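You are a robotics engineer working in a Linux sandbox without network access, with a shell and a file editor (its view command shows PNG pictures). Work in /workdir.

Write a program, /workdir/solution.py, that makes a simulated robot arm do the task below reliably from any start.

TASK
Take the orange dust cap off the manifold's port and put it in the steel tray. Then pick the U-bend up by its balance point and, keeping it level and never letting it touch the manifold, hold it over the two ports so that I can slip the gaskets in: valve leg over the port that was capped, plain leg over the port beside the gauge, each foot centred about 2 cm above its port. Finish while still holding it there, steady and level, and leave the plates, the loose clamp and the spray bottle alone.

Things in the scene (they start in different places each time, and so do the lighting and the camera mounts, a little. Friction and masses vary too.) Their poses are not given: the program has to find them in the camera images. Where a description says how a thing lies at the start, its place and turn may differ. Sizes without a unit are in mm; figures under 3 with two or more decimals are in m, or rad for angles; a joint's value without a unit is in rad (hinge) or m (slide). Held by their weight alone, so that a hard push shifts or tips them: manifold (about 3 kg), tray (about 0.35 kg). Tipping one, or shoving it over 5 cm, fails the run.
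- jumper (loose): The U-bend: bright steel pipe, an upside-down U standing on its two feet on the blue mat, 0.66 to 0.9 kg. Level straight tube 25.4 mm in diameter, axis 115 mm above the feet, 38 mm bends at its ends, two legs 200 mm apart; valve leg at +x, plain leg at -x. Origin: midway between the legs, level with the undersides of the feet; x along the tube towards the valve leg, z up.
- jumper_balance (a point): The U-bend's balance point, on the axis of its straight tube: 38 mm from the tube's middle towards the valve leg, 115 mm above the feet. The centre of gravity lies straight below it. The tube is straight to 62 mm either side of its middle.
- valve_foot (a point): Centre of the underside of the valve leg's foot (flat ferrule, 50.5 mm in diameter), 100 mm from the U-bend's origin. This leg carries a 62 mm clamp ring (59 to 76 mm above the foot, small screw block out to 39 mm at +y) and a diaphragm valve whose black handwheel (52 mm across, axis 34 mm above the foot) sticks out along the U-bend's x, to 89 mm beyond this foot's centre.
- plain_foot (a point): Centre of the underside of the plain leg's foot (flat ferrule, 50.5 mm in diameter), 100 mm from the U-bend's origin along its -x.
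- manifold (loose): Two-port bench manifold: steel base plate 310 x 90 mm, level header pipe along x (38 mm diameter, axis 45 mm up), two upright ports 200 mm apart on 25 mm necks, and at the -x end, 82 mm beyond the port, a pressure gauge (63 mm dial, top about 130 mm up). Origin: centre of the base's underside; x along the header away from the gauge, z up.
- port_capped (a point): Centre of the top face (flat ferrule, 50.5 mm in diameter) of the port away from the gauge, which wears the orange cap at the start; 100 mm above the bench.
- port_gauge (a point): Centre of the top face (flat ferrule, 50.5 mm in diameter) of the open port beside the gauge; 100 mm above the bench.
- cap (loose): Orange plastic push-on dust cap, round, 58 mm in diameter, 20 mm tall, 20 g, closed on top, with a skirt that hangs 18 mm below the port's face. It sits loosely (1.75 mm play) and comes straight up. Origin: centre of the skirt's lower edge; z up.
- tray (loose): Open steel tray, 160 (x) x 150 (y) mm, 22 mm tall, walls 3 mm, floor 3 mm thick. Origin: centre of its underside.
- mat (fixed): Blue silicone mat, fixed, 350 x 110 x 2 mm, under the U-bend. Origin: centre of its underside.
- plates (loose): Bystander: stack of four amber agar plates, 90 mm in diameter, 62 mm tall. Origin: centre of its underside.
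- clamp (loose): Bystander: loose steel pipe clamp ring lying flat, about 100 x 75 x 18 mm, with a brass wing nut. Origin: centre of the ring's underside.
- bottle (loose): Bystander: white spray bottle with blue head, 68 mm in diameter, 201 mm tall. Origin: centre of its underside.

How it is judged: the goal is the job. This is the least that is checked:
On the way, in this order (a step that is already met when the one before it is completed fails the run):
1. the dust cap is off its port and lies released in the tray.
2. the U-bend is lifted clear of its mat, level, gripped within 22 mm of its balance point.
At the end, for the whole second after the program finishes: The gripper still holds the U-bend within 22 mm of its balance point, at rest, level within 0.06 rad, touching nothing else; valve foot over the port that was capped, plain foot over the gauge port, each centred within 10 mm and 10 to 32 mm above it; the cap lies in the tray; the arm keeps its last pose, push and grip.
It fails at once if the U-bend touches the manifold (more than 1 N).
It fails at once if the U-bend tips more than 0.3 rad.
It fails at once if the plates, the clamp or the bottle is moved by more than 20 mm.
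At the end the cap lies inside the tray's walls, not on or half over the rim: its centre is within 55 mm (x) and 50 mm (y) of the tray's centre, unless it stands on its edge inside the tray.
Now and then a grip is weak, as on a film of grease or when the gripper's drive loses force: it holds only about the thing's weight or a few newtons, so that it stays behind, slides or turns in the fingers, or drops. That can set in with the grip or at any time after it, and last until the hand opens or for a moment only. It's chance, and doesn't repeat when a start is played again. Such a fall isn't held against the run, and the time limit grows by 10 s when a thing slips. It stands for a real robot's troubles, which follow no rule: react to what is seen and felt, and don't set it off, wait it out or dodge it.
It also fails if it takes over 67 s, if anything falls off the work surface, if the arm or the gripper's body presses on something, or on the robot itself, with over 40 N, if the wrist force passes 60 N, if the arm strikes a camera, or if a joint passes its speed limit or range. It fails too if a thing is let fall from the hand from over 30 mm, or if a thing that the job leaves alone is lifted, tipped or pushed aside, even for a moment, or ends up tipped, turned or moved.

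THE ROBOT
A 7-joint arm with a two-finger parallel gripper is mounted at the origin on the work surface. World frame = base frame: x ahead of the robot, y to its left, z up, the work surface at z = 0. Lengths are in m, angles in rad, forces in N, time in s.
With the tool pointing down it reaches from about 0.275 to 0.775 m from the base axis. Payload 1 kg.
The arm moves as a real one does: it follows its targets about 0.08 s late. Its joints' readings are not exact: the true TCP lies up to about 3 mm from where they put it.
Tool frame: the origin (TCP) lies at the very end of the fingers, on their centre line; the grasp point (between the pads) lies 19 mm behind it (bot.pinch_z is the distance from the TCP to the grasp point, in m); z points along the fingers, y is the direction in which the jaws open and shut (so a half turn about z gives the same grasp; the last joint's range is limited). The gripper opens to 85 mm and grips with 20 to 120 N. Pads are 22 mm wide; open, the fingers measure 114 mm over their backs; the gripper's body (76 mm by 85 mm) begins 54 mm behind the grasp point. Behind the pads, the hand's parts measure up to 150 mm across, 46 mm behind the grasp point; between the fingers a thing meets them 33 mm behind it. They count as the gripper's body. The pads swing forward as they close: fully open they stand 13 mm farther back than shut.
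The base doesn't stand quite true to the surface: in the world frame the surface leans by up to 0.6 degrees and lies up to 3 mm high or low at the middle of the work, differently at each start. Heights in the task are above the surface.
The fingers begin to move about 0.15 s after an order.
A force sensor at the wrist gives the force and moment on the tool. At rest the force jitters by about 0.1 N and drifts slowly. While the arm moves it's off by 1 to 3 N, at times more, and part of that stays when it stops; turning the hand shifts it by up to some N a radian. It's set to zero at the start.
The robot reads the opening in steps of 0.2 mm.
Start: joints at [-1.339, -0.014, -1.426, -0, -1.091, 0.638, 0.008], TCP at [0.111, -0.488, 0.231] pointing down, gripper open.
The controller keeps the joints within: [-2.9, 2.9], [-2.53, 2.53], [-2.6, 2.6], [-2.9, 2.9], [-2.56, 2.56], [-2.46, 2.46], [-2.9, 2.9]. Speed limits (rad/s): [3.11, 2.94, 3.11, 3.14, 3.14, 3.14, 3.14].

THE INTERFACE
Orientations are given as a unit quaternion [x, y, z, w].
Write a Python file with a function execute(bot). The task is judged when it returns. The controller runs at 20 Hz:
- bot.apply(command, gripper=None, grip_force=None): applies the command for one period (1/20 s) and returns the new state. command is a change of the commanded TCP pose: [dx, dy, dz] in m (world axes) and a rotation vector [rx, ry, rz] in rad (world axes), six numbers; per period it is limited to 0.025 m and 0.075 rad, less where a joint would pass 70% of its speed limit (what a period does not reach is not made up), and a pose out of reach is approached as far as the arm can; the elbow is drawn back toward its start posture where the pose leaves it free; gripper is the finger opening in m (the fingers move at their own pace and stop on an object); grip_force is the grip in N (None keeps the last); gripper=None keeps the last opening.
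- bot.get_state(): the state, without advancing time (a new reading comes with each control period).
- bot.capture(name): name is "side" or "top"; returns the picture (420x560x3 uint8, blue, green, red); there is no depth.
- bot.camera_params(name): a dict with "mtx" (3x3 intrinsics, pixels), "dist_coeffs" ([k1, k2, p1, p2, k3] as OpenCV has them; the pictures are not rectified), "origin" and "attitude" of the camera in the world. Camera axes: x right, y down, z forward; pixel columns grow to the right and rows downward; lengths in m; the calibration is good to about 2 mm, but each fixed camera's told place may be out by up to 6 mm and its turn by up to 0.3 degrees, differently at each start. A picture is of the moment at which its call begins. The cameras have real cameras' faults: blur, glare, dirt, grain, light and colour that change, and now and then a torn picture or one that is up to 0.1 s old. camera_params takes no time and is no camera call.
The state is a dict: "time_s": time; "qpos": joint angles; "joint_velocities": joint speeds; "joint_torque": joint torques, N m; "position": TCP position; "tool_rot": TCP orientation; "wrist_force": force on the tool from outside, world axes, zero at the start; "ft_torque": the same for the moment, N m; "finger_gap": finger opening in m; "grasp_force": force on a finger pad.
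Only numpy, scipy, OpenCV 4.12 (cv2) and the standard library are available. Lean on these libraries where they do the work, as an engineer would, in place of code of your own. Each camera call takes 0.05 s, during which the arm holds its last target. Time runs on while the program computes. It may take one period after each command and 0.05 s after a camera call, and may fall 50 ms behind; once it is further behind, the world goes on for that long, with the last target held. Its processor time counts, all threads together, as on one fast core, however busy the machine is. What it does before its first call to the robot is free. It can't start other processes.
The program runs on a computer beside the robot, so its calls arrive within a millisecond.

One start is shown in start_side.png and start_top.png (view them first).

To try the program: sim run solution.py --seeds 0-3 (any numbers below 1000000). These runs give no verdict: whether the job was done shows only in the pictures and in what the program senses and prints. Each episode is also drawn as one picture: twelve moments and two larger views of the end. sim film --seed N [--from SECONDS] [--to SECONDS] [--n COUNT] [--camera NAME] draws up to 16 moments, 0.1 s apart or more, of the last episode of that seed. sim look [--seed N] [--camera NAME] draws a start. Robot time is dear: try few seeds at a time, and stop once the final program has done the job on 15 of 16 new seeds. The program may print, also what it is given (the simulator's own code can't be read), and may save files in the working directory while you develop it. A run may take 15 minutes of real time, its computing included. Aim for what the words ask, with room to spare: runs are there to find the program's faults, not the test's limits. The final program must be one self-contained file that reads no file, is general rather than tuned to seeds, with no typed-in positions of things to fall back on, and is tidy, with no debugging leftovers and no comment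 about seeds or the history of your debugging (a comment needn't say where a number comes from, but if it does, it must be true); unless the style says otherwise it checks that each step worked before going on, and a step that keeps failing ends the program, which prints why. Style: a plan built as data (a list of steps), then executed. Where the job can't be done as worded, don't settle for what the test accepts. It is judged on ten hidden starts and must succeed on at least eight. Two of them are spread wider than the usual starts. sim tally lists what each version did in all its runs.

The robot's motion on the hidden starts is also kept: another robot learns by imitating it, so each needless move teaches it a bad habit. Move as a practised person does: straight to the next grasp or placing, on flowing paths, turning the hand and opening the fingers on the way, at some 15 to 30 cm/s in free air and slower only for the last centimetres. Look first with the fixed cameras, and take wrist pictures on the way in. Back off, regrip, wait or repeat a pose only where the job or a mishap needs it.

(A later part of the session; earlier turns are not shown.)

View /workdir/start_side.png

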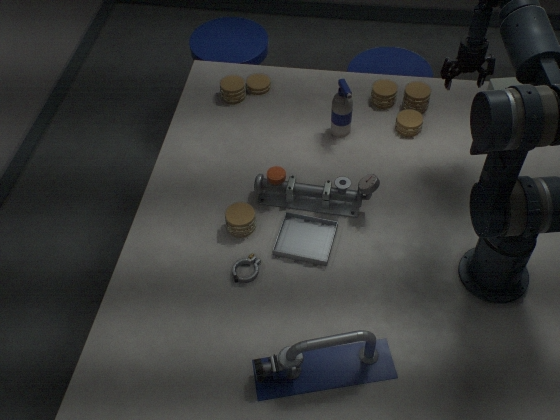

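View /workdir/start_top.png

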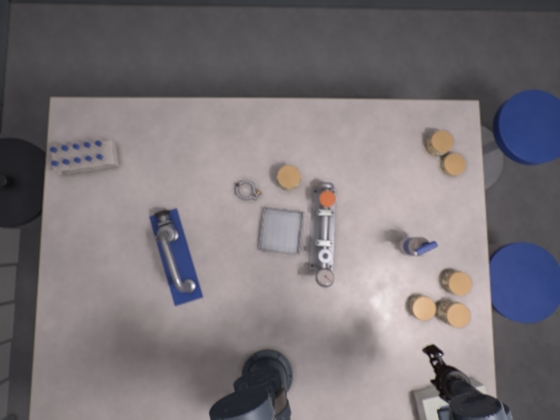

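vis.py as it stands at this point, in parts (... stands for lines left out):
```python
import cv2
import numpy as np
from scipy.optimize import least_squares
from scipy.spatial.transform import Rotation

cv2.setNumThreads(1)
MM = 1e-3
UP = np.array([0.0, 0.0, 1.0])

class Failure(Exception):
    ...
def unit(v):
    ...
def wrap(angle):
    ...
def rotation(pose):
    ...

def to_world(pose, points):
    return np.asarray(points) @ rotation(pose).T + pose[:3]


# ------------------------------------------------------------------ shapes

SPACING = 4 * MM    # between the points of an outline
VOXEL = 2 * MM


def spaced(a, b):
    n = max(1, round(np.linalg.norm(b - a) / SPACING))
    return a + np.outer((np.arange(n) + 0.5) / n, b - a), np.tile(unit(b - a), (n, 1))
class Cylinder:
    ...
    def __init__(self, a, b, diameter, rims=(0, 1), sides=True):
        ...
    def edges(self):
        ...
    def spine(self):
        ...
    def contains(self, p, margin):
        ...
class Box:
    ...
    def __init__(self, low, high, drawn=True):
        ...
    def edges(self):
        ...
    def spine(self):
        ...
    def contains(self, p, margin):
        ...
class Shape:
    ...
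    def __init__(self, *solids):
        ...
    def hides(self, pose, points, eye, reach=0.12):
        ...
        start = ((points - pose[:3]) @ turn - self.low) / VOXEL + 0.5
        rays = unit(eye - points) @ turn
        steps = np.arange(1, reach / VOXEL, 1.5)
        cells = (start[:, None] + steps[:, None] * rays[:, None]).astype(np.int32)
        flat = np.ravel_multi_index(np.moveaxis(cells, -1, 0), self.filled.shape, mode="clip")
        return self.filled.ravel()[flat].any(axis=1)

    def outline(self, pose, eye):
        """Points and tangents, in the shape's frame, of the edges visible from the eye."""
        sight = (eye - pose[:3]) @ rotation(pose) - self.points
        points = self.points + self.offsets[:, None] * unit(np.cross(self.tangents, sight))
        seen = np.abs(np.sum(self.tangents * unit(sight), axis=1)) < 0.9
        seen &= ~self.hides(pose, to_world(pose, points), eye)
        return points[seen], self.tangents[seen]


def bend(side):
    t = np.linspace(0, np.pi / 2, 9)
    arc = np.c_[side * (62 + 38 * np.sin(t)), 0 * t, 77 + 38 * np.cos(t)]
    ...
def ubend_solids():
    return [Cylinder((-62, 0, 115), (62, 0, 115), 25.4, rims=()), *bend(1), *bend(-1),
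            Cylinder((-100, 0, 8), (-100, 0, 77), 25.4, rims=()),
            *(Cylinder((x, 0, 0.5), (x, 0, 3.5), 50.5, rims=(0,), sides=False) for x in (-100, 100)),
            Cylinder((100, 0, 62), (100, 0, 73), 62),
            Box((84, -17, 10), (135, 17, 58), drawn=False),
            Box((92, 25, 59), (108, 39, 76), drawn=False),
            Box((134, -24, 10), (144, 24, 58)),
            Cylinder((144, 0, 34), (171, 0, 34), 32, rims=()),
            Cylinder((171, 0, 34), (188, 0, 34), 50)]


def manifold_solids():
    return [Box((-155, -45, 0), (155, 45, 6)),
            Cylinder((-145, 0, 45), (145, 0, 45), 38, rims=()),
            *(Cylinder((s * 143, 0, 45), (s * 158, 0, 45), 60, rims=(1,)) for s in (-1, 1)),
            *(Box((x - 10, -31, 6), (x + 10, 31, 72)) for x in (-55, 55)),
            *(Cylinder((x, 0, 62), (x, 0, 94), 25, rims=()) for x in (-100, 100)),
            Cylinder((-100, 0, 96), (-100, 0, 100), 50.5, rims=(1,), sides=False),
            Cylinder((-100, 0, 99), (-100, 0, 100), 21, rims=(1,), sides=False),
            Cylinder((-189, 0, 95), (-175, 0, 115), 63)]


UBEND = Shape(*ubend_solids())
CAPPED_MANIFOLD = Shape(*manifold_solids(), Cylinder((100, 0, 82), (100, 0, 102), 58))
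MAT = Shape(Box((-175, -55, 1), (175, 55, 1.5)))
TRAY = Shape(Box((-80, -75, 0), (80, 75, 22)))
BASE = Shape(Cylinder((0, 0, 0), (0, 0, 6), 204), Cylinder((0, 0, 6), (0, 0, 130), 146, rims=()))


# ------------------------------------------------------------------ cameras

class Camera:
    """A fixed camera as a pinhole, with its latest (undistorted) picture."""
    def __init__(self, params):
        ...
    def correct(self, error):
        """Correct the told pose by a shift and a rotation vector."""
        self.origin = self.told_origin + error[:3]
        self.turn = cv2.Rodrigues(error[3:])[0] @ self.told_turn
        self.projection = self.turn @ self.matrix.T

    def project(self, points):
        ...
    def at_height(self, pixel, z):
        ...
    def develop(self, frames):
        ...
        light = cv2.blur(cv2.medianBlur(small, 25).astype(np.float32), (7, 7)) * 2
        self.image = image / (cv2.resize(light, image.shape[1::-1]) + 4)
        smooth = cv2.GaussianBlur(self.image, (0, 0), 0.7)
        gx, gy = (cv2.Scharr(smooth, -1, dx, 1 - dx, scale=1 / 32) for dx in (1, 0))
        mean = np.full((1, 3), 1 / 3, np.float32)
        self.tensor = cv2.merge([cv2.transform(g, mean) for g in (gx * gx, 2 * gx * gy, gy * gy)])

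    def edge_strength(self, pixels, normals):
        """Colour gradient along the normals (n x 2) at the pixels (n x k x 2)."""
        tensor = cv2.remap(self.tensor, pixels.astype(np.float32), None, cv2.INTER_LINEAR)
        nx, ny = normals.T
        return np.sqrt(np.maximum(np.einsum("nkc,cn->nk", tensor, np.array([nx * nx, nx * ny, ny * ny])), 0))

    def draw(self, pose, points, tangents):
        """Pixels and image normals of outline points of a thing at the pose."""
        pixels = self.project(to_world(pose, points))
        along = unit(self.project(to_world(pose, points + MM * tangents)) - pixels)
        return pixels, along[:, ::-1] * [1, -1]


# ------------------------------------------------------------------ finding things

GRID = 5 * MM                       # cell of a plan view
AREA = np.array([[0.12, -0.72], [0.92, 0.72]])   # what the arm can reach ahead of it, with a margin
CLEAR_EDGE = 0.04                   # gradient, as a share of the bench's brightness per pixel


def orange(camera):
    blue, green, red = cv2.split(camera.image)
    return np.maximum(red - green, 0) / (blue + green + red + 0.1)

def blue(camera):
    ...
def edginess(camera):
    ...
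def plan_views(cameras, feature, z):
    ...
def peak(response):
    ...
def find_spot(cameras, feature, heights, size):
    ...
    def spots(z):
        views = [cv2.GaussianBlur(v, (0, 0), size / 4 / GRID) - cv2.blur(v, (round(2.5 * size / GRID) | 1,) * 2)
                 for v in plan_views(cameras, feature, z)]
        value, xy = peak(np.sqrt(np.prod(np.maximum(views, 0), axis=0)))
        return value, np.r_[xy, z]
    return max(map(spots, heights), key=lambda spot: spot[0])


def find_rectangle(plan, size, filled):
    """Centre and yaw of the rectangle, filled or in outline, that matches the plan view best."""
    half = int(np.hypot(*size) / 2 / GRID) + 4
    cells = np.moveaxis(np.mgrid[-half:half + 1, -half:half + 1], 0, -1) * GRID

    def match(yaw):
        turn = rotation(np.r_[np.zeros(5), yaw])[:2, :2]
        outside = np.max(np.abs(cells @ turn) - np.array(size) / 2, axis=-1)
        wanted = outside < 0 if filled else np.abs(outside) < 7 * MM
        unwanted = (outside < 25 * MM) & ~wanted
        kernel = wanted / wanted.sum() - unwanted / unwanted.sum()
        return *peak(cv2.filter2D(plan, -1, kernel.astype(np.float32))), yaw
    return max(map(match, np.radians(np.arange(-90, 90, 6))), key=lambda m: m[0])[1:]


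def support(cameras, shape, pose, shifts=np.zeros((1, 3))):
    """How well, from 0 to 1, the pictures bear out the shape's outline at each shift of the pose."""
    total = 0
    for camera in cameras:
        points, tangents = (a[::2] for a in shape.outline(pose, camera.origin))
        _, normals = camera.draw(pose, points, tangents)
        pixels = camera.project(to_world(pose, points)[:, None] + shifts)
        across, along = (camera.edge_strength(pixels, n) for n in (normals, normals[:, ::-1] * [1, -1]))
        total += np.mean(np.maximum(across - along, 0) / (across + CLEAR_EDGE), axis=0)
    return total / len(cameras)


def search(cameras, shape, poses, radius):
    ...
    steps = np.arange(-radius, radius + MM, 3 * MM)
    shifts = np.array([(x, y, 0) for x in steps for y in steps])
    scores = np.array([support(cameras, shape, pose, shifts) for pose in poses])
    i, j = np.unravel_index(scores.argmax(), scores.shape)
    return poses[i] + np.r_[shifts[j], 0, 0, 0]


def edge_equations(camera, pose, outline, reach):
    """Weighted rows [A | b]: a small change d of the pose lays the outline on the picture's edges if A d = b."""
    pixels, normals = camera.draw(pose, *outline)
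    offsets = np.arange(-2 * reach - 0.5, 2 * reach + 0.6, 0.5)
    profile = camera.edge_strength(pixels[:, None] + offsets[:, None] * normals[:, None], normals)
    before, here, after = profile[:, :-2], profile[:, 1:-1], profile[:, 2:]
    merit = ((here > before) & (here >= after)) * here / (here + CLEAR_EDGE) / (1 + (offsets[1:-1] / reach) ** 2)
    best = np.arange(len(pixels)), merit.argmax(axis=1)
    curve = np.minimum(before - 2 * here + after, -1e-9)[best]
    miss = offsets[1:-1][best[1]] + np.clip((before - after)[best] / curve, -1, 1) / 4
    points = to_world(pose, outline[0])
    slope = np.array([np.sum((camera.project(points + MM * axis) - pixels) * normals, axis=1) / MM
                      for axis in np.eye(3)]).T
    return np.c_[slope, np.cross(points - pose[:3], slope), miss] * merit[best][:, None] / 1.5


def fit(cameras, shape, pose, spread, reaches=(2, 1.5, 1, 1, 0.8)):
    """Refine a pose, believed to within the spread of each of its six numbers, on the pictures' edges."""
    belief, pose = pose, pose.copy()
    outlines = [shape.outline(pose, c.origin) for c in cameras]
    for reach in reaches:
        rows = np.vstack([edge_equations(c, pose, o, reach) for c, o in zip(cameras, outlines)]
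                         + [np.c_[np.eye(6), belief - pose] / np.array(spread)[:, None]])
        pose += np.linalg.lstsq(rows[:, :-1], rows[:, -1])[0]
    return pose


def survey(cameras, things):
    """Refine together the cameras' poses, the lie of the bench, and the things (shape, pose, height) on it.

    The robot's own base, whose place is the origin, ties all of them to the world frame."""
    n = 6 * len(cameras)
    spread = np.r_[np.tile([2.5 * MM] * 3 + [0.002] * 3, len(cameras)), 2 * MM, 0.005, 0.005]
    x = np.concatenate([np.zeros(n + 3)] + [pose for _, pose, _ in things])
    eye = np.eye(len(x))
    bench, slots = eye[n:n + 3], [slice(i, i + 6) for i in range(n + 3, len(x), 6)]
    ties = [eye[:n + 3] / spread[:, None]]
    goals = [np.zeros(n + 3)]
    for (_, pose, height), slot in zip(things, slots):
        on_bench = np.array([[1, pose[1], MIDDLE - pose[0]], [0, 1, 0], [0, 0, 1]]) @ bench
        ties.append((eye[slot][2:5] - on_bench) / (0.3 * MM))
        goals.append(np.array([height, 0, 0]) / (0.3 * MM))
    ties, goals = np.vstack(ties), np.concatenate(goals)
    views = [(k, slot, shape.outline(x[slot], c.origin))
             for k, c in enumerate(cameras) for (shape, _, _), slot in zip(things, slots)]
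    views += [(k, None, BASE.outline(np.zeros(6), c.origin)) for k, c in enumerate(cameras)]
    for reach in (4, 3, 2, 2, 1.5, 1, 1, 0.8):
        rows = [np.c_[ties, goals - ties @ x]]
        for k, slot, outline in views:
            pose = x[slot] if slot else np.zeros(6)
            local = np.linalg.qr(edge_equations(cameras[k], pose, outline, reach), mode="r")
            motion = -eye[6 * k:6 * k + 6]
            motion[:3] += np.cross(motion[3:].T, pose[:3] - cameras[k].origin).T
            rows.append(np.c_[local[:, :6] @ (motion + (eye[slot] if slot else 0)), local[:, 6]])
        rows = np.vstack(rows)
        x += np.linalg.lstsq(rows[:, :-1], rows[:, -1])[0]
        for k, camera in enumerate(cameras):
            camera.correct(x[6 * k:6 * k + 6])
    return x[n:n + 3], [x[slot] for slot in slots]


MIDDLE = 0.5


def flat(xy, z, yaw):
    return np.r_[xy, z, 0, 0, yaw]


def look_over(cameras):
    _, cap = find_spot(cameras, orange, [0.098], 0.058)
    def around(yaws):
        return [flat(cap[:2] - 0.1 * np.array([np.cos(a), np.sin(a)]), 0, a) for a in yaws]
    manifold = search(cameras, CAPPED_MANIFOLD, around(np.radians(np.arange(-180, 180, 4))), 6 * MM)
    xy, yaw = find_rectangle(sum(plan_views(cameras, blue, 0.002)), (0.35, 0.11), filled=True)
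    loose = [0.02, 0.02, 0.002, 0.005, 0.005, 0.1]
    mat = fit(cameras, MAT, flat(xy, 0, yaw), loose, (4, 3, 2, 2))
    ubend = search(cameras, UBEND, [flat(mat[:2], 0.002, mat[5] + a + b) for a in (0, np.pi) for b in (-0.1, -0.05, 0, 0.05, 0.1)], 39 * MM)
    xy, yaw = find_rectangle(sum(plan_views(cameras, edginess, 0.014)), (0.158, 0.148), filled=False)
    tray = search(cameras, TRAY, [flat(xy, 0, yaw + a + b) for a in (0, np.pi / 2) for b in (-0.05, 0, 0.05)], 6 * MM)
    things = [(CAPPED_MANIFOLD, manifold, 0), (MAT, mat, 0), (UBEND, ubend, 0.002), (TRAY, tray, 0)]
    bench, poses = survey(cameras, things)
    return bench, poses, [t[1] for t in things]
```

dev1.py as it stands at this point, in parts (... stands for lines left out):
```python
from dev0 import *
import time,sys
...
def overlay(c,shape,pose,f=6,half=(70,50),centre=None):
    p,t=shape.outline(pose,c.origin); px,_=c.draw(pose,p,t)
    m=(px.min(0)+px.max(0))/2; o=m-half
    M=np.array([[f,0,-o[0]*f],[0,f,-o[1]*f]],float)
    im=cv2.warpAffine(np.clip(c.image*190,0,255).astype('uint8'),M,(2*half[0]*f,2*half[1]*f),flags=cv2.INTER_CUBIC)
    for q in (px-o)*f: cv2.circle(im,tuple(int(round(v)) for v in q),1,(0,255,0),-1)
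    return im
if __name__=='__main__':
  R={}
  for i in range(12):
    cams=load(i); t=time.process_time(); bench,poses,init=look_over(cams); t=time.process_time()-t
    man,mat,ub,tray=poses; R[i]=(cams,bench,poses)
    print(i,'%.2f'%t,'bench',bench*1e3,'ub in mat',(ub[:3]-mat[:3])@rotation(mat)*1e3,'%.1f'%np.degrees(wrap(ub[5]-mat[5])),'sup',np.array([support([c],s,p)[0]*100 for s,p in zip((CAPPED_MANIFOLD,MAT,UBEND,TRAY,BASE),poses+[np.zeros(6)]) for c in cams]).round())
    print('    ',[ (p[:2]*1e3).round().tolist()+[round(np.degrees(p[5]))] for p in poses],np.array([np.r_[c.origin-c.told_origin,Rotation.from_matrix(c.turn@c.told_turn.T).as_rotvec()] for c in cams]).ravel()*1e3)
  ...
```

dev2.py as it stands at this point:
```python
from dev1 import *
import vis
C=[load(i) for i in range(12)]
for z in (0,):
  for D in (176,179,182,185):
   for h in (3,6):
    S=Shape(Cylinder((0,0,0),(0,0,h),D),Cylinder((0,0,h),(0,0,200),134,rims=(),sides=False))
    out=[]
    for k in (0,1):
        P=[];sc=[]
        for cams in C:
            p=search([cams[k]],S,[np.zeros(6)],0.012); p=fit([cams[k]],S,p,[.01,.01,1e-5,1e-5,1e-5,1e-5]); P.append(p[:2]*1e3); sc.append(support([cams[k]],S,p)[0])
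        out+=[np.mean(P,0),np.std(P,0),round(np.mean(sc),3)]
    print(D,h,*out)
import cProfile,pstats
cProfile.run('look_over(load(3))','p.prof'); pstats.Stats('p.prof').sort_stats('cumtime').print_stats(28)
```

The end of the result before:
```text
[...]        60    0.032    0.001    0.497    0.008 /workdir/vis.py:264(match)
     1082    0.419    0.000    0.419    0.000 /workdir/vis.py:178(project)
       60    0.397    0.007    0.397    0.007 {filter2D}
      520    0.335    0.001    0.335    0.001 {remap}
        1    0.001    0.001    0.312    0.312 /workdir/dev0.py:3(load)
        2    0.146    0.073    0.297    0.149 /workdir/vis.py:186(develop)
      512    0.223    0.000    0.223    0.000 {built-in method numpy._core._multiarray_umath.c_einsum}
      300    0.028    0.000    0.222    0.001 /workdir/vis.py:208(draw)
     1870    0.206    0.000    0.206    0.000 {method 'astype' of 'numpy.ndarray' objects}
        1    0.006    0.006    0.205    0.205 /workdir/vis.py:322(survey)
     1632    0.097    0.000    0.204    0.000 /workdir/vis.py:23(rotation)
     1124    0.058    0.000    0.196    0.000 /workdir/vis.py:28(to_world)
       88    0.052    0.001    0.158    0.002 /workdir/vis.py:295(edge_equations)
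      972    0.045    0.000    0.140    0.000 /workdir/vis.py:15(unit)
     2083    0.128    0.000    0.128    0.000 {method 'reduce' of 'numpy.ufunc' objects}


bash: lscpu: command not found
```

```bash
cd /workdir; python3 - <<'E'
s=open('vis.py').read()
s=s.replace("BASE = Shape(Cylinder((0, 0, 0), (0, 0, 6), 204), Cylinder((0, 0, 6), (0, 0, 130), 146, rims=()))",
"BASE = Shape(Cylinder((0, 0, 0), (0, 0, 4), 184), Cylinder((0, 0, 4), (0, 0, 180), 136, rims=(), sides=False),\n             Box((-110, -80, 110), (45, 125, 200), drawn=False))\nBOTTLE = Shape(Cylinder((0, 0, 0), (0, 0, 130), 68, rims=(0,)))")
s=s.replace('''    def outline(self, pose, eye):
        """Points and tangents, in the shape's frame, of the edges visible from the eye."""
        sight = (eye - pose[:3]) @ rotation(pose) - self.points
        points = self.points + self.offsets[:, None] * unit(np.cross(self.tangents, sight))
        seen = np.abs(np.sum(self.tangents * unit(sight), axis=1)) < 0.9
        seen &= ~self.hides(pose, to_world(pose, points), eye)
        return points[seen], self.tangents[seen]''','''    def outline(self, pose, eye, every=1):
        """Points and tangents, in the shape's frame, of the edges visible from the eye."""
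        points, tangents, offsets = self.points[::every], self.tangents[::every], self.offsets[::every]
        sight = (eye - pose[:3]) @ rotation(pose) - points
        points = points + offsets[:, None] * unit(np.cross(tangents, sight))
        seen = np.abs(np.sum(tangents * unit(sight), axis=1)) < 0.9
        seen &= ~self.hides(pose, to_world(pose, points), eye)
        return points[seen], tangents[seen]''')
a=s.index('    def hides'); b=s.index('    def outline')
s=s[:a]+'''    def hides(self, pose, points, eye):
        """Which of the world points this shape, at the pose, hides from the eye."""
        turn = rotation(pose)
        start = (((points - pose[:3]) @ turn - self.low) / VOXEL + 0.5).astype(np.float32)
        rays = (unit(eye - points) @ turn).astype(np.float32)
        steps = np.arange(1, min(self.filled.shape[2] * 1.3, 120), 1.2, dtype=np.float32)
        cells = [np.clip((start[:, k, None] + steps * rays[:, k, None]).astype(np.int32), 0, size - 1)
                 for k, size in enumerate(self.filled.shape)]
        return self.filled[tuple(cells)].any(axis=1)

'''+s[b:]
s=s.replace("SPACING = 4 * MM ","SPACING = 5 * MM ").replace("GRID = 5 * MM ","GRID = 7 * MM ")
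s=s.replace("Cylinder((-100, 0, 96), (-100, 0, 100), 50.5","Cylinder((-100, 0, 93), (-100, 0, 100), 50.5")
s=s.replace("Cylinder((-189, 0, 95), (-175, 0, 115), 63)","Cylinder((-186, 0, 97), (-175, 0, 114), 62)")
s=s.replace("*(Cylinder((s * 143, 0, 45), (s * 158, 0, 45), 60, rims=(1,)) for s in (-1, 1)),","*(Box((x - 9, -26, 19), (x + 9, 26, 71), drawn=False) for x in (-151, 153)),")
s=s.replace("Box((x - 10, -31, 6), (x + 10, 31, 72))","Box((x - 10, -30, 6), (x + 10, 30, 71))")
s=s.replace("Cylinder((x, 0, 0.5), (x, 0, 3.5), 50.5, rims=(0,), sides=False)","Cylinder((x, 0, 1.5), (x, 0, 8), 50, rims=(0,), sides=False)")
a=s.index('def support'); b=s.index('def edge_equations')
s=s[:a]+'''def support(camera, pose, outline, shifts=np.zeros((1, 3))):
    """How well, from 0 to 1, the picture bears out the outline at each shift of the pose."""
    pixels, normals = camera.draw(pose, *outline)
    moves = camera.project(pose[:3] + shifts) - camera.project(pose[:3])
    across, along = camera.edge_strength(pixels[:, None] + moves, normals)
    return np.mean(np.maximum(across - along, 0) / (across + CLEAR_EDGE), axis=0)


def search(cameras, shape, poses, radius):
    """The best supported pose within the radius, sideways, of any of the poses."""
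    steps = np.arange(-radius, radius + MM, 3 * MM)
    shifts = np.array([(x, y, 0) for x in steps for y in steps])
    scores = np.array([sum(support(c, pose, shape.outline(pose, c.origin, every=3), shifts) for c in cameras)
                       for pose in poses])
    i, j = np.unravel_index(scores.argmax(), scores.shape)
    return poses[i] + np.r_[shifts[j], 0, 0, 0]


'''+s[b:]
a=s.index('    def edge_strength'); b=s.index('    def draw')
s=s[:a]+'''    def edge_strength(self, pixels, normals):
        """Colour gradient at the pixels (n x k x 2): along the normals (n x 2), and square to them."""
        xx, xy, yy = cv2.split(cv2.remap(self.tensor, pixels.astype(np.float32), None, cv2.INTER_LINEAR))
        nx, ny = normals.T.astype(np.float32)[:, :, None]
        across = xx * (nx * nx) + xy * (nx * ny) + yy * (ny * ny)
        return np.sqrt(np.abs(across)), np.sqrt(np.abs(xx + yy - across))

'''+s[b:]
s=s.replace("profile = camera.edge_strength(","profile, _ = camera.edge_strength(")
s=s.replace("def find_rectangle(plan, size, filled):","def find_rectangle(plan, size, yaws, filled):").replace("np.radians(np.arange(-90, 90, 6))), key","np.radians(yaws)), key")
a=s.index('def look_over')
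s=s[:a]+'''def find_manifold(cameras):
    """The manifold: under the orange cap, and running the way in which the pictures are busiest."""
    _, cap = find_spot(cameras, orange, [0.098], 0.058)
    yaws = np.radians(np.arange(-180, 180, 2))
    along = np.c_[np.cos(yaws), np.sin(yaws), 0 * yaws]
    rays = np.array([[*cap[:2], z] - d * along for d in np.linspace(0.04, 0.25, 30) for z in (0.01, 0.04, 0.07)])
    busy = sum(cv2.remap(edginess(c), c.project(rays).astype(np.float32), None, cv2.INTER_LINEAR).mean(axis=0)
               for c in cameras)
    best = uniform_filter1d(busy, 5, mode="wrap").argmax()
    near = np.arange(best - 4, best + 5) % len(yaws)
    return search(cameras, CAPPED_MANIFOLD, [flat((cap - 0.1 * along[k])[:2], 0, yaws[k]) for k in near], 9 * MM)


def find_mat(cameras):
    xy, yaw = find_rectangle(sum(plan_views(cameras, blue, 0.002)), (0.35, 0.11), range(-90, 90, 6), filled=True)
    return fit(cameras, MAT, flat(xy, 0, yaw), [0.02, 0.02, 0.002, 0.005, 0.005, 0.1], (4, 3, 2, 2))


def find_ubend(cameras, mat):
    guesses = [flat(mat[:2], 0.002, mat[5] + end + turn) for end in (0, np.pi) for turn in np.linspace(-0.12, 0.12, 5)]
    return search(cameras, UBEND, guesses, 36 * MM)


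def find_tray(cameras):
    xy, yaw = find_rectangle(sum(plan_views(cameras, edginess, 0.014)), (0.158, 0.148), range(-45, 45, 6), filled=False)
    return search(cameras, TRAY, [flat(xy, 0, yaw + a + b) for a in (0, np.pi / 2) for b in (-0.05, 0, 0.05)], 9 * MM)


def find_bottle(cameras, mat):
    """The bottle: by its blue band, with the mat blanked out."""
    def off_mat(camera):
        corners = to_world(mat, [(x, y, 0) for x in (-0.19, 0.19) for y in (-0.07, 0.07)])
        return cv2.fillConvexPoly(blue(camera), cv2.convexHull(camera.project(corners).astype(np.int32)), 0)
    _, band = find_spot(cameras, off_mat, [0.075], 0.06)
    return search(cameras, BOTTLE, [flat(band[:2], 0, 0)], 36 * MM)


def look_over(cameras):
    manifold = find_manifold(cameras)
    mat = find_mat(cameras)
    things = [(CAPPED_MANIFOLD, manifold, 0), (MAT, mat, 0), (UBEND, find_ubend(cameras, mat), 0.002), (TRAY, find_tray(cameras), 0)]
    bench, poses = survey(cameras, things)
    return bench, poses, find_bottle(cameras, mat)
'''
s=s.replace("from scipy.optimize import least_squares","from scipy.ndimage import uniform_filter1d")
open('vis.py','w').write(s)
s=open('dev1.py').read()
s=s.replace("support([c],s,p)[0]","support(c,p,s.outline(p,c.origin))[0]").replace("for p in poses],","for p in poses+[init]],")
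open('dev1.py','w').write(s)
E
python3 dev1.py 9 0; python3 -c "
from dev1 import *
import cProfile,pstats
cProfile.run('look_over(load(3))','p.prof'); pstats.Stats('p.prof').sort_stats('cumtime').print_stats('vis',22)" | cut -c1-110
```

View /workdir/a.png

```text
0 1.21 bench [-0.1  5.2  2.2] ub in mat [ -1.  -12.    1.9] -3.0 sup [39. 43. 56. 50. 28. 42. 46. 61. 73. 76.]
     [[514.0, -339.0, -16], [453.0, 345.0, -30], [446.0, 335.0, -33], [490.0, -22.0, -2], [511.0, -511.0, 0]] [-2.4 -0.8 -1.6 -1.5  1.8  1.3  1.7 -0.2  1.5 -1.1 -1.8  0.2]
1 1.09 bench [0.8 4.8 0.2] ub in mat [-12.7   2.6   1.9] 1.1 sup [43. 42. 59. 68. 36. 39. 47. 57. 75. 76.]
     [[486.0, -211.0, -14], [496.0, 341.0, -15], [484.0, 347.0, -14], [631.0, 36.0, -7], [376.0, -539.0, 0]] [-2.1 -0.5 -1.5 -0.6  1.8  0.2 -2.3 -0.6  2.7 -2.8  2.7 -1.4]
2 1.08 bench [-1.   0.4  1.8] ub in mat [-11.3   7.6   2.1] -1.8 sup [46. 49. 66. 64. 38. 39. 50. 55. 67. 74.]
     [[518.0, -346.0, -14], [515.0, 209.0, -18], [506.0, 220.0, -20], [602.0, -47.0, 3], [479.0, -523.0, 0]] [ 0.5 -2.2  0.2 -1.5 -0.3  2.2  1.2  0.6 -0.1  0.3 -1.9 -1. ]
3 0.67 bench [-0.8 -1.6  2.6] ub in mat [-13.2   5.7   2. ] 0.1 sup [43. 47. 66. 61. 31. 42. 59. 63. 72. 78.]
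     [[476.0, -347.0, 16], [580.0, 169.0, 8], [566.0, 173.0, 8], [551.0, -78.0, -5], [431.0, -497.0, 0]] [ 2.7 -3.3  0.4 -2.8 -2.5  0.6  0.4  0.9 -0.3  1.4 -0.8  0.4]
4 0.77 bench [-0.7  0.2 -2.6] ub in mat [-13.1   1.8   2. ] 4.4 sup [41. 46. 62. 65. 36. 43. 48. 54. 70. 71.]
     [[501.0, -368.0, 3], [520.0, 319.0, 25], [507.0, 315.0, 30], [470.0, -74.0, -5], [387.0, -501.0, 0]] [-0.2  1.7  1.   1.3  0.1 -1.3 -0.2  0.5 -0.5  0.9  0.4  0.5]
5 0.91 bench [ 0.4  3.8 -2.2] ub in mat [-16.4  -2.    2. ] 0.4 sup [47. 47. 67. 57. 40. 38. 60. 53. 74. 75.]
     [[413.0, -303.0, -9], [599.0, 185.0, -15], [583.0, 188.0, -15], [544.0, -90.0, 12], [446.0, -546.0, 0]] [-0.8  0.7  0.1  0.7  0.9 -1.  -0.7  0.   0.8 -1.1  1.1  0.4]
6 0.68 bench [ 1.4  0.6 -0.6] ub in mat [-20.2  10.5   2. ] 2.3 sup [41. 48. 63. 70. 38. 40. 46. 52. 72. 75.]
     [[568.0, -198.0, -4], [470.0, 326.0, 20], [447.0, 329.0, 23], [463.0, -37.0, -2], [446.0, -530.0, 0]] [ 1.3  0.2 -0.9  0.3 -1.  -1.  -0.6 -1.  -0.5 -0.7  0.9  0.7]
7 0.68 bench [-0.9  2.1 -0.7] ub in mat [-10.9  10.4   2.1] 3.1 sup [40. 42. 48. 56. 34. 43. 43. 60. 73. 77.]
     [[467.0, -338.0, -8], [461.0, 390.0, -14], [453.0, 403.0, -11], [453.0, 71.0, -10], [502.0, -573.0, 0]] [-0.2 -0.6 -0.4 -0.6  0.4  1.7 -0.1 -0.   2.1 -1.6 -0.1 -1.6]
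8 0.76 bench [-0.   0.2 -0.4] ub in mat [-17.   -6.5   2.1] -1.4 sup [40. 44. 73. 57. 47. 39. 45. 38. 74. 75.]
     [[522.0, -155.0, 10], [539.0, 237.0, -17], [521.0, 236.0, -18], [435.0, -6.0, 3], [483.0, -575.0, 0]] [ 0.1  1.4 -1.3  1.5 -0.4 -0.1  1.7  2.6 -0.8  2.5 -1.8  0.2]
9 0.91 bench [-1.6 -1.3  0.6] ub in mat [-6.6 -5.9  2. ] 2.7 sup [14. 20. 62. 59. 40. 43. 41. 41. 50. 64.]
     [[502.0, -525.0, 86], [575.0, 249.0, -11], [568.0, 244.0, -8], [633.0, -8.0, 2], [497.0, -583.0, 0]] [ 2.7 -0.   0.9  0.5 -2.4 -1.3 -2.7  0.3  0.3 -0.2  2.2 -0.6]
10 0.91 bench [-0.8  0.2  4. ] ub in mat [-13.5   8.4   2. ] 3.2 sup [34. 35. 51. 65. 35. 31. 50. 61. 72. 76.]
     [[431.0, -360.0, 11], [501.0, 350.0, -30], [493.0, 364.0, -27], [594.0, 79.0, 6], [484.0, -548.0, 0]] [-3.1 -1.   0.2 -0.9  2.7  2.6 -0.6 -2.4  2.2 -3.5  0.  -2. ]
11 0.93 bench [-1.5  0.5  1.9] ub in mat [-6.4  5.3  2. ] 4.6 sup [44. 46. 66. 60. 37. 35. 47. 57. 74. 77.]
     [[563.0, -220.0, -12], [541.0, 226.0, -26], [537.0, 234.0, -21], [466.0, 34.0, 10], [467.0, -546.0, 0]] [ 0.1 -1.3  0.3 -0.9 -0.1  2.   1.  -2.   1.2 -2.9 -1.6 -0.3]
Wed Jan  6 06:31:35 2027    p.prof

         45638 function calls in 1.782 seconds

   Ordered by: cumulative time
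   List reduced from 192 to 38 due to restriction <'vis'>
   List reduced from 38 to 22 due to restriction <22>

   ncalls  tottime  percall  cumtime  percall filename:lineno(function)
        1    0.000    0.000    1.482    1.482 /workdir/vis.py:401(look_over)
        1    0.019    0.019    0.480    0.480 /workdir/vis.py:323(survey)
        4    0.002    0.001    0.458    0.114 /workdir/vis.py:286(search)
       78    0.002    0.000    0.452    0.006 /workdir/vis.py:290(<genexpr>)
       88    0.108    0.001    0.364    0.004 /workdir/vis.py:296(edge_equations)
        2    0.001    0.000    0.344    0.172 /workdir/vis.py:263(find_rectangle)
       45    0.028    0.001    0.339    0.008 /workdir/vis.py:268(match)
        1    0.000    0.000    0.321    0.321 /workdir/vis.py:377(find_mat)
        2    0.127    0.063    0.274    0.137 /workdir/vis.py:189(develop)
       52    0.075    0.001    0.271    0.005 /workdir/vis.py:278(support)
        1    0.000    0.000    0.271    0.271 /workdir/vis.py:382(find_ubend)
       64    0.023    0.000    0.232    0.004 /workdir/vis.py:114(outline)
      140    0.063    0.000    0.216    0.002 /workdir/vis.py:205(edge_strength)
        1    0.004    0.004    0.192    0.192 /workdir/vis.py:364(find_manifold)
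        1    0.000    0.000    0.171    0.171 /workdir/vis.py:387(find_tray)
       64    0.094    0.001    0.137    0.002 /workdir/vis.py:104(hides)
        4    0.001    0.000    0.117    0.029 /workdir/vis.py:241(plan_views)
      140    0.012    0.000    0.100    0.001 /workdir/vis.py:212(draw)
      607    0.043    0.000    0.091    0.000 /workdir/vis.py:23(rotation)
      434    0.021    0.000    0.082    0.000 /workdir/vis.py:28(to_world)
        2    0.000    0.000    0.072    0.036 /workdir/vis.py:253(find_spot)
        2    0.001    0.001    0.072    0.036 /workdir/vis.py:255(spots)
```

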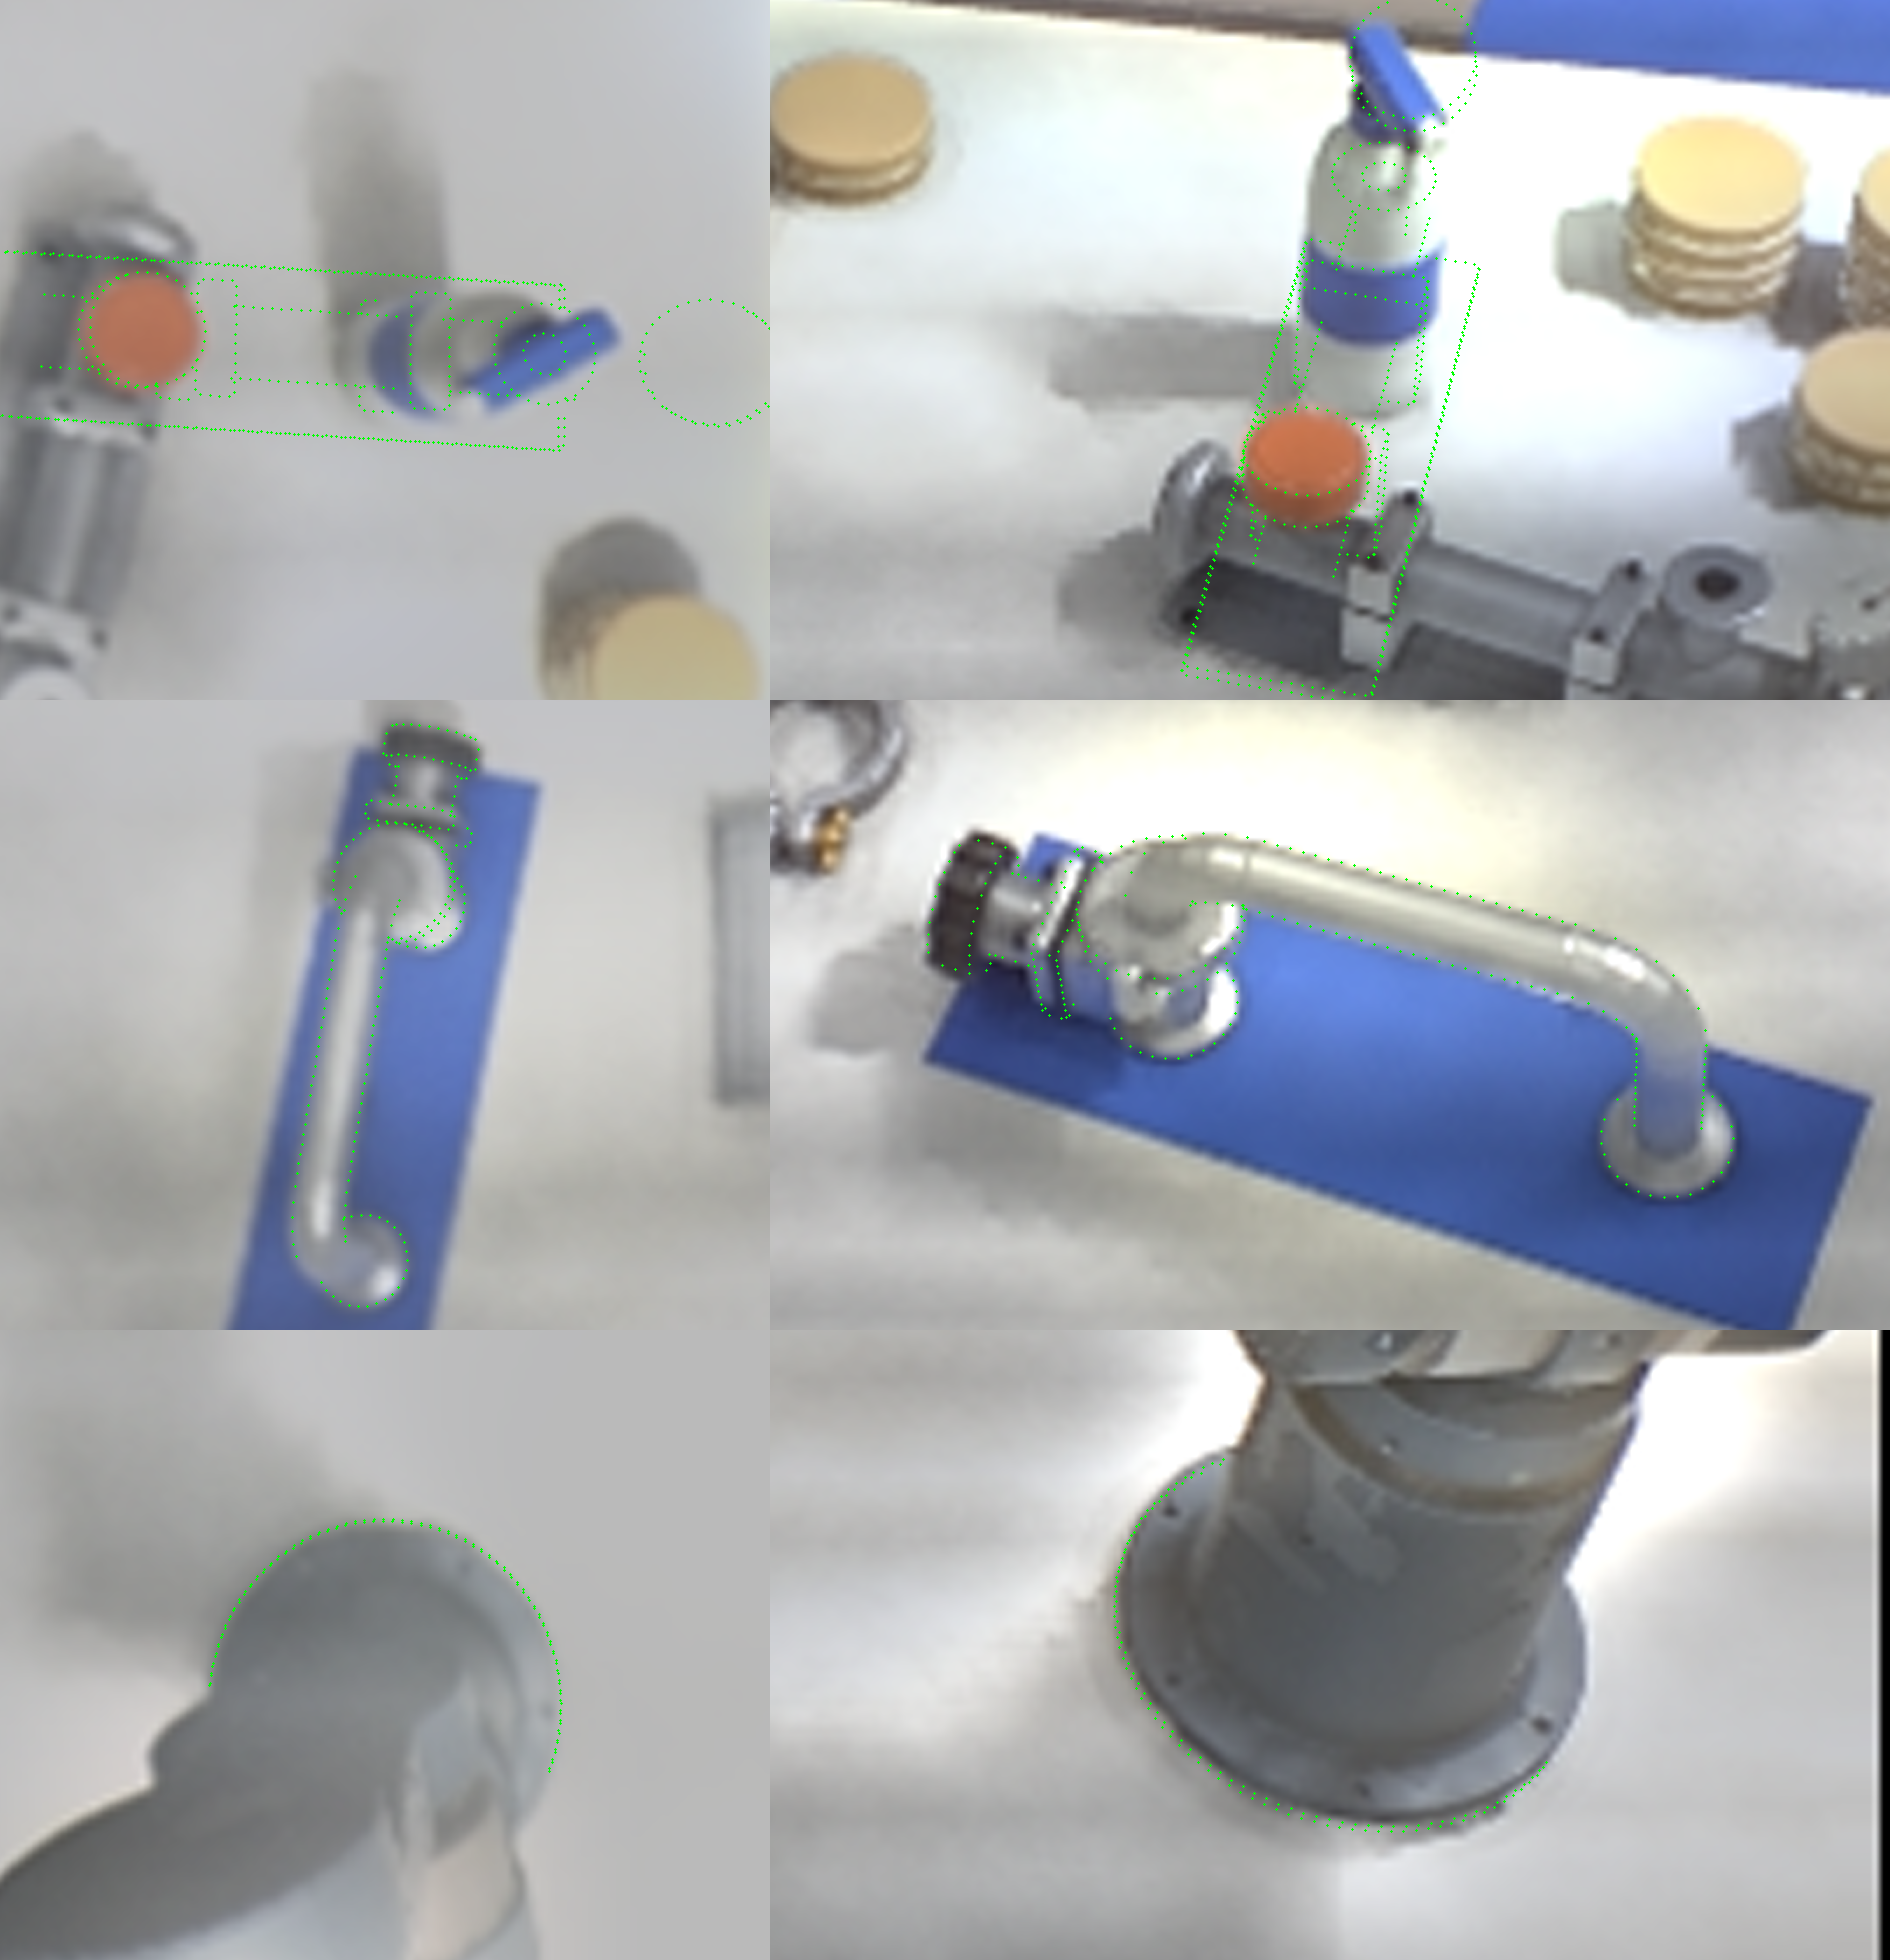

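```bash
cd /workdir; python3 - <<'E'
s=open('vis.py').read()
s=s.replace("Box((-110, -80, 110), (45, 125, 200), drawn=False)","Box((0, 30, 150), (80, 110, 200), drawn=False)")
a=s.index('def search'); b=s.index('def edge_equations')
s=s[:a]+'''def search(cameras, shape, guesses, radius, every=3, spread=ON_BENCH):
    """The best supported pose within the radius, sideways, of any of the guesses, and its support."""
    steps = np.arange(-radius, radius + MM, 3 * MM)
    shifts = np.array([(x, y, 0) for x in steps for y in steps])
    scores = np.array([sum(support(c, pose, shape.outline(pose, c.origin, every), shifts) for c in cameras)
                       for pose in guesses])
    return max((fit(cameras, shape, guesses[i] + np.r_[shifts[scores[i].argmax()], 0, 0, 0], spread, (2, 1.5, 1))
                for i in np.argsort(-scores.max(axis=1))[:3]), key=lambda found: found[1])


'''+s[b:]
s=s.replace('''        pose += np.linalg.lstsq(rows[:, :-1], rows[:, -1])[0]
    return pose
''','''        pose += np.linalg.lstsq(rows[:, :-1], rows[:, -1])[0]
    return pose, np.mean([support(c, pose, o) for c, o in zip(cameras, outlines)])
''')
s=s.replace("CLEAR_EDGE = 0.04 ","ON_BENCH = [0.02, 0.02, 0.002, 0.005, 0.005, 0.1]   # how far a guessed pose on the bench may be out\nCLEAR_EDGE = 0.04 ")
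s=s.replace("        self.origin = self.told_origin + error[:3]","        self.error = error.copy()\n        self.origin = self.told_origin + error[:3]")
s=s.replace("def survey(cameras, things):","def survey(cameras, things, reaches):").replace("for reach in (4, 3, 2, 2, 1.5, 1, 1, 0.8):","for reach in reaches:")
s=s.replace("np.concatenate([np.zeros(n + 3)] + [pose","np.concatenate([c.error for c in cameras] + [np.zeros(3)] + [pose")
s=s.replace("from scipy.ndimage import uniform_filter1d\n","")
a=s.index('def find_manifold')
s=s[:a]+'''def find_manifold(cameras):
    """The manifold: under the orange cap, turned any way."""
    _, cap = find_spot(cameras, orange, [0.098], 0.058)
    guesses = [flat(cap[:2] - 0.1 * np.array([np.cos(a), np.sin(a)]), 0, a) for a in np.radians(range(-180, 180, 4))]
    rough, _ = search(cameras, CAPPED_MANIFOLD, guesses, 6 * MM, every=9)
    return search(cameras, CAPPED_MANIFOLD, [rough + flat((0, 0), 0, a) for a in (-0.03, 0, 0.03)], 9 * MM)


def find_mat(cameras):
    xy, yaw = find_rectangle(sum(plan_views(cameras, blue, 0.002)), (0.35, 0.11), range(-90, 90, 6), filled=True)
    return fit(cameras, MAT, flat(xy, 0, yaw), ON_BENCH, (4, 3, 2, 2))


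def find_ubend(cameras, mat):
    guesses = [flat(mat[:2], 0.002, mat[5] + end + turn) for end in (0, np.pi) for turn in np.linspace(-0.15, 0.15, 7)]
    return search(cameras, UBEND, guesses, 36 * MM)


def find_tray(cameras):
    xy, yaw = find_rectangle(sum(plan_views(cameras, edginess, 0.014)), (0.158, 0.148), range(-45, 45, 6), filled=False)
    return search(cameras, TRAY, [flat(xy, 0, yaw + a + b) for a in (0, np.pi / 2) for b in (-0.05, 0, 0.05)], 18 * MM)


def find_bottle(cameras, mat):
    """The bottle: by its blue band, with the mat blanked out."""
    def off_mat(camera):
        corners = to_world(mat, [(x, y, 0) for x in (-0.19, 0.19) for y in (-0.07, 0.07)])
        return cv2.fillConvexPoly(blue(camera), cv2.convexHull(camera.project(corners).astype(np.int32)), 0)
    _, band = find_spot(cameras, off_mat, [0.075], 0.06)
    return search(cameras, BOTTLE, [flat(band[:2], 0, 0)], 36 * MM, every=1)


def look_over(cameras):
    _, (mat,) = survey(cameras, [(MAT, find_mat(cameras)[0], 0)], (4, 3, 2, 1.5))
    things = [(CAPPED_MANIFOLD, find_manifold(cameras)[0], 0), (MAT, mat, 0), (UBEND, find_ubend(cameras, mat)[0], 0.002), (TRAY, find_tray(cameras)[0], 0)]
    bench, poses = survey(cameras, things, (2, 1.5, 1, 1, 0.8))
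    return bench, poses, find_bottle(cameras, mat)[0]
'''
open('vis.py','w').write(s)
E
python3 dev1.py 9 10
cat > exp1.py <<'E'
import pickle,os
PERIOD=0.05
def tool(pose): return Rotation.from_matrix(rotation(pose)@np.diag([1.,-1,-1]))
def smooth(points,radii):
    W=np.array([1,1,1,.25,.25,.25]); out=[points[0]]
    for a,b,c,r in zip(points,points[1:],points[2:],radii):
        la,lc=np.linalg.norm((a-b)[:3]),np.linalg.norm((c-b)[:3])
        p=b+(a-b)*min(r/la,1 if a is points[0] else .5); q=b+(c-b)*min(r/lc,1 if c is points[-1] else .5)
        t=np.linspace(0,1,30)[:,None]
        out+=list((1-t)**2*p+2*t*(1-t)*b+t*t*q)
    out=np.array(out+[points[-1]])
    s=np.r_[0,np.cumsum(np.linalg.norm(np.diff(out*W,axis=0),axis=1))]
    u=np.linspace(0,s[-1],max(int(s[-1]/.002),5))
    P=np.array([np.interp(u,s,c) for c in out.T]).T
    ds=u[1]; k=np.linalg.norm(np.gradient(np.gradient(P*W,ds,axis=0),ds,axis=0),axis=1)
    v=np.minimum(np.minimum(.28,np.sqrt(1.0/(k+1e-6))),.04+4*np.minimum(u[-1]-u,u+.01)); v[0]=v[-1]=0
    for i in range(1,len(v)): v[i]=min(v[i],np.sqrt(v[i-1]**2+2*.7*ds))
    for i in range(len(v)-2,-1,-1): v[i]=min(v[i],np.sqrt(v[i+1]**2+2*.7*ds))
    T=np.r_[0,np.cumsum(2*ds/(v[1:]+v[:-1]))]
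    tt=np.linspace(0,T[-1],int(np.ceil(T[-1]/PERIOD))+1)[1:]
    return np.array([np.interp(tt,T,c) for c in P.T]).T
def execute(bot):
    cams=[Camera(bot.camera_params(n)) for n in ('top','side')]
    L=dict(states=[],pics=[],params={n:bot.camera_params(n) for n in ('top','side')})
    def pics(tag):
        f=[[bot.capture(n) for _ in range(3)] for n in ('top','side')]; L['pics'].append((tag,f,bot.get_state())); return f
    for c,f in zip(cams,pics('start')): c.develop(f)
    bench,(man,mat,ub,tray),bottle=look_over(cams)
    s=bot.get_state(); print('t',s['time_s']); L['fit']=(bench,man,mat,ub,tray,[c.error for c in cams])
    R=Rotation.from_quat(s['tool_rot']); M=R.as_matrix()
    cur=[np.r_[s['position'],0,0,np.arctan2(M[1,0],M[0,0])],R]
    def step(p,tag,**k):
        r=tool(p); s=bot.apply(np.r_[p[:3]-cur[0][:3],(r*cur[1].inv()).as_rotvec()],**k); cur[:]=p,r
        L['states'].append((tag,p,k,s)); return s
    def go(tag,pts,rad,**k):
        for p in smooth([cur[0]]+pts,rad): step(p,tag,**k)
    def wait(tag,n,**k):
        for _ in range(n): step(cur[0],tag,**k)
    def at(p,z,yaw): return flat(p[:2],z,yaw)
    cap=to_world(man,[.1,0,.082])
    go('tocap',[at(cap,.24,man[5]),at(cap,cap[2],man[5])],[.1],gripper=.076,grip_force=20)
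    wait('settle',4)
    for g in np.arange(.076,.050,-.001): step(cur[0],'capclose',gripper=g)
    wait('capclose',4,gripper=0.)
    go('totray',[at(cap,.15,man[5]),at(tray,.15,ub[5]),at(tray,tray[2]+.005,ub[5])],[.04,.1])
    wait('rel',6,gripper=.074); pics('tray')
    b=to_world(ub,[.038,0,.115-.019])
    go('toub',[at(tray,.19,ub[5]),at(b,.19,ub[5]),at(b,b[2],ub[5])],[.1,.05],gripper=.074)
    wait('settle',12,gripper=.045)
    for g in np.arange(.045,.018,-.001): step(cur[0],'ubclose',gripper=g)
    wait('ubclose',8,gripper=0.,grip_force=100); pics('grip')
    go('lift',[at(b,b[2]+.03,ub[5])],[]); wait('lifted',6); pics('lift')
    e=to_world(man,[.038,0,.12+.115-.019])
    go('carry',[at(b,.26,ub[5]),at(e,.26,man[5]),at(e,e[2]+.02,man[5])],[.08,.015]); wait('hover',6); pics('hover')
    go('down',[at(e,e[2],man[5])],[]); wait('end',10); pics('end')
    pickle.dump(L,open('exp/e%02d.pkl'%len(os.listdir('exp')),'wb'))
E
mkdir -p exp; cat vis.py exp1.py > run1.py; sim run run1.py --seeds 0-1
```

```text
0 2.32 bench [-0.1  5.7  2.1] ub in mat [ -1.4 -12.    1.9] -3.2 sup [39. 43. 56. 50. 28. 42. 47. 61. 73. 76.]
     [[514.0, -340.0, -16], [453.0, 345.0, -30], [446.0, 335.0, -33], [490.0, -22.0, -2], [510.0, -514.0, 0]] [-2.3 -0.7 -1.7 -1.4  1.7  1.3  1.7 -0.3  1.3 -1.2 -2.   0.2]
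1 2.43 bench [0.9 5.2 0.3] ub in mat [-12.8   2.7   1.9] 1.1 sup [42. 42. 59. 68. 36. 39. 47. 57. 75. 75.]
     [[486.0, -211.0, -14], [496.0, 341.0, -15], [484.0, 347.0, -14], [632.0, 36.0, -7], [376.0, -540.0, 0]] [-1.9 -0.4 -1.3 -0.5  1.7  0.1 -2.3 -0.8  2.3 -2.7  2.5 -1.2]
2 2.36 bench [-1.   0.9  1.8] ub in mat [-11.4   8.2   2.1] -1.6 sup [46. 49. 66. 64. 38. 39. 50. 55. 67. 74.]
     [[518.0, -346.0, -14], [515.0, 209.0, -18], [507.0, 221.0, -19], [602.0, -47.0, 3], [479.0, -523.0, 0]] [ 0.6 -2.2  0.3 -1.5 -0.4  2.2  1.2  0.4 -0.5  0.3 -2.1 -0.9]
3 1.81 bench [-0.9 -1.2  2.7] ub in mat [-13.2   5.7   2. ] 0.1 sup [43. 47. 66. 61. 31. 42. 59. 63. 73. 78.]
     [[476.0, -347.0, 16], [580.0, 169.0, 8], [566.0, 173.0, 8], [551.0, -78.0, -5], [431.0, -498.0, 0]] [ 2.8 -3.2  0.6 -2.7 -2.6  0.6  0.4  0.6 -0.7  1.4 -1.   0.4]
4 1.34 bench [-0.5  0.5 -2.3] ub in mat [-13.1   1.9   2. ] 4.5 sup [42. 46. 62. 65. 36. 43. 45. 53. 70. 69.]
     [[501.0, -368.0, 3], [520.0, 319.0, 25], [507.0, 316.0, 30], [485.0, -75.0, -5], [386.0, -500.0, 0]] [ 0.   1.8  1.   1.4  0.  -1.4 -0.1  0.4 -0.7  0.9  0.3  0.7]
5 1.37 bench [ 0.4  4.  -2.2] ub in mat [-16.5  -2.    2. ] 0.3 sup [47. 47. 67. 57. 40. 38. 60. 53. 74. 74.]
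     [[414.0, -303.0, -9], [600.0, 185.0, -15], [583.0, 188.0, -15], [544.0, -90.0, 12], [447.0, -538.0, 0]] [-0.7  0.7  0.2  0.8  0.8 -1.  -0.6 -0.2  0.4 -1.1  0.9  0.5]
6 1.95 bench [ 1.3  0.8 -0.7] ub in mat [-20.2  10.6   2. ] 2.4 sup [41. 48. 63. 70. 38. 40. 46. 52. 72. 75.]
     [[568.0, -198.0, -4], [470.0, 326.0, 20], [448.0, 329.0, 23], [463.0, -37.0, -2], [447.0, -532.0, 0]] [ 1.4  0.2 -0.8  0.3 -1.1 -1.  -0.7 -1.2 -0.8 -0.6  0.7  0.7]
7 1.51 bench [-0.9  2.4 -0.6] ub in mat [-10.9  10.4   2.1] 3.1 sup [40. 42. 48. 56. 34. 43. 43. 60. 73. 76.]
     [[467.0, -338.0, -8], [462.0, 390.0, -14], [454.0, 403.0, -11], [453.0, 72.0, -10], [504.0, -591.0, 0]] [-0.  -0.5 -0.4 -0.6  0.3  1.6 -0.1 -0.2  1.9 -1.6 -0.2 -1.5]
8 1.23 bench [ 0.1  0.3 -0.4] ub in mat [-17.2  -6.3   2. ] -1.5 sup [40. 43. 73. 57. 46. 39. 45. 38. 73. 73.]
     [[522.0, -154.0, 10], [539.0, 237.0, -17], [521.0, 236.0, -18], [435.0, -6.0, 3], [484.0, -577.0, 0]] [ 0.3  1.4 -1.3  1.6 -0.5 -0.2  1.7  2.4 -1.1  2.6 -2.   0.3]
9 1.11 bench [-1.4 -2.7  0.1] ub in mat [-7.4 -6.   2. ] 2.1 sup [30. 41. 62. 59. 42. 43. 40. 40. 50. 65.]
     [[413.0, -394.0, -16], [576.0, 249.0, -11], [567.0, 245.0, -9], [633.0, -8.0, 2], [495.0, -588.0, 0]] [ 3.2  0.1  1.6  0.4 -2.6 -0.4 -2.4 -0.2 -0.2  0.2  2.  -1.2]
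10 1.24 bench [-0.9 -0.7  4.7] ub in mat [-17.3   7.8   2. ] 2.5 sup [34. 35. 51. 66. 36. 41. 50. 63. 72. 75.]
     [[431.0, -359.0, 10], [501.0, 350.0, -30], [490.0, 365.0, -27], [594.0, 80.0, 6], [486.0, -544.0, 0]] [-3.3 -0.8 -0.4 -0.7  2.7  3.  -0.2 -2.   2.9 -3.5 -0.4 -2.3]
11 1.17 bench [-1.8  1.   1.7] ub in mat [-6.6  5.4  2. ] 4.4 sup [44. 46. 66. 60. 37. 35. 43. 64. 74. 77.]
     [[563.0, -221.0, -12], [541.0, 226.0, -26], [537.0, 234.0, -22], [476.0, 36.0, 9], [470.0, -547.0, 0]] [ 0.2 -1.3  0.7 -0.9 -0.1  1.9  1.  -2.1  0.9 -2.9 -1.8 -0.3]
seed 0: ran (21.67 s, 0.57 s of it while the program computed)
  peaks (forces smoothed over 0.04 s; joint_speed as a share of its limit): {'wrist_N': 23.17, 'joint_speed': 0.26}
  printed:
    t 0.8667
seed 1: ran (20.87 s, 0.82 s of it while the program computed)
  peaks (forces smoothed over 0.04 s; joint_speed as a share of its limit): {'wrist_N': 23.7, 'joint_speed': 0.18}
  printed:
    t 1.1167
seed 0 drawn, picture: /workdir/pics/film_14_0.png
seed 1 drawn, picture: /workdir/pics/film_14_1.png
2 run
```

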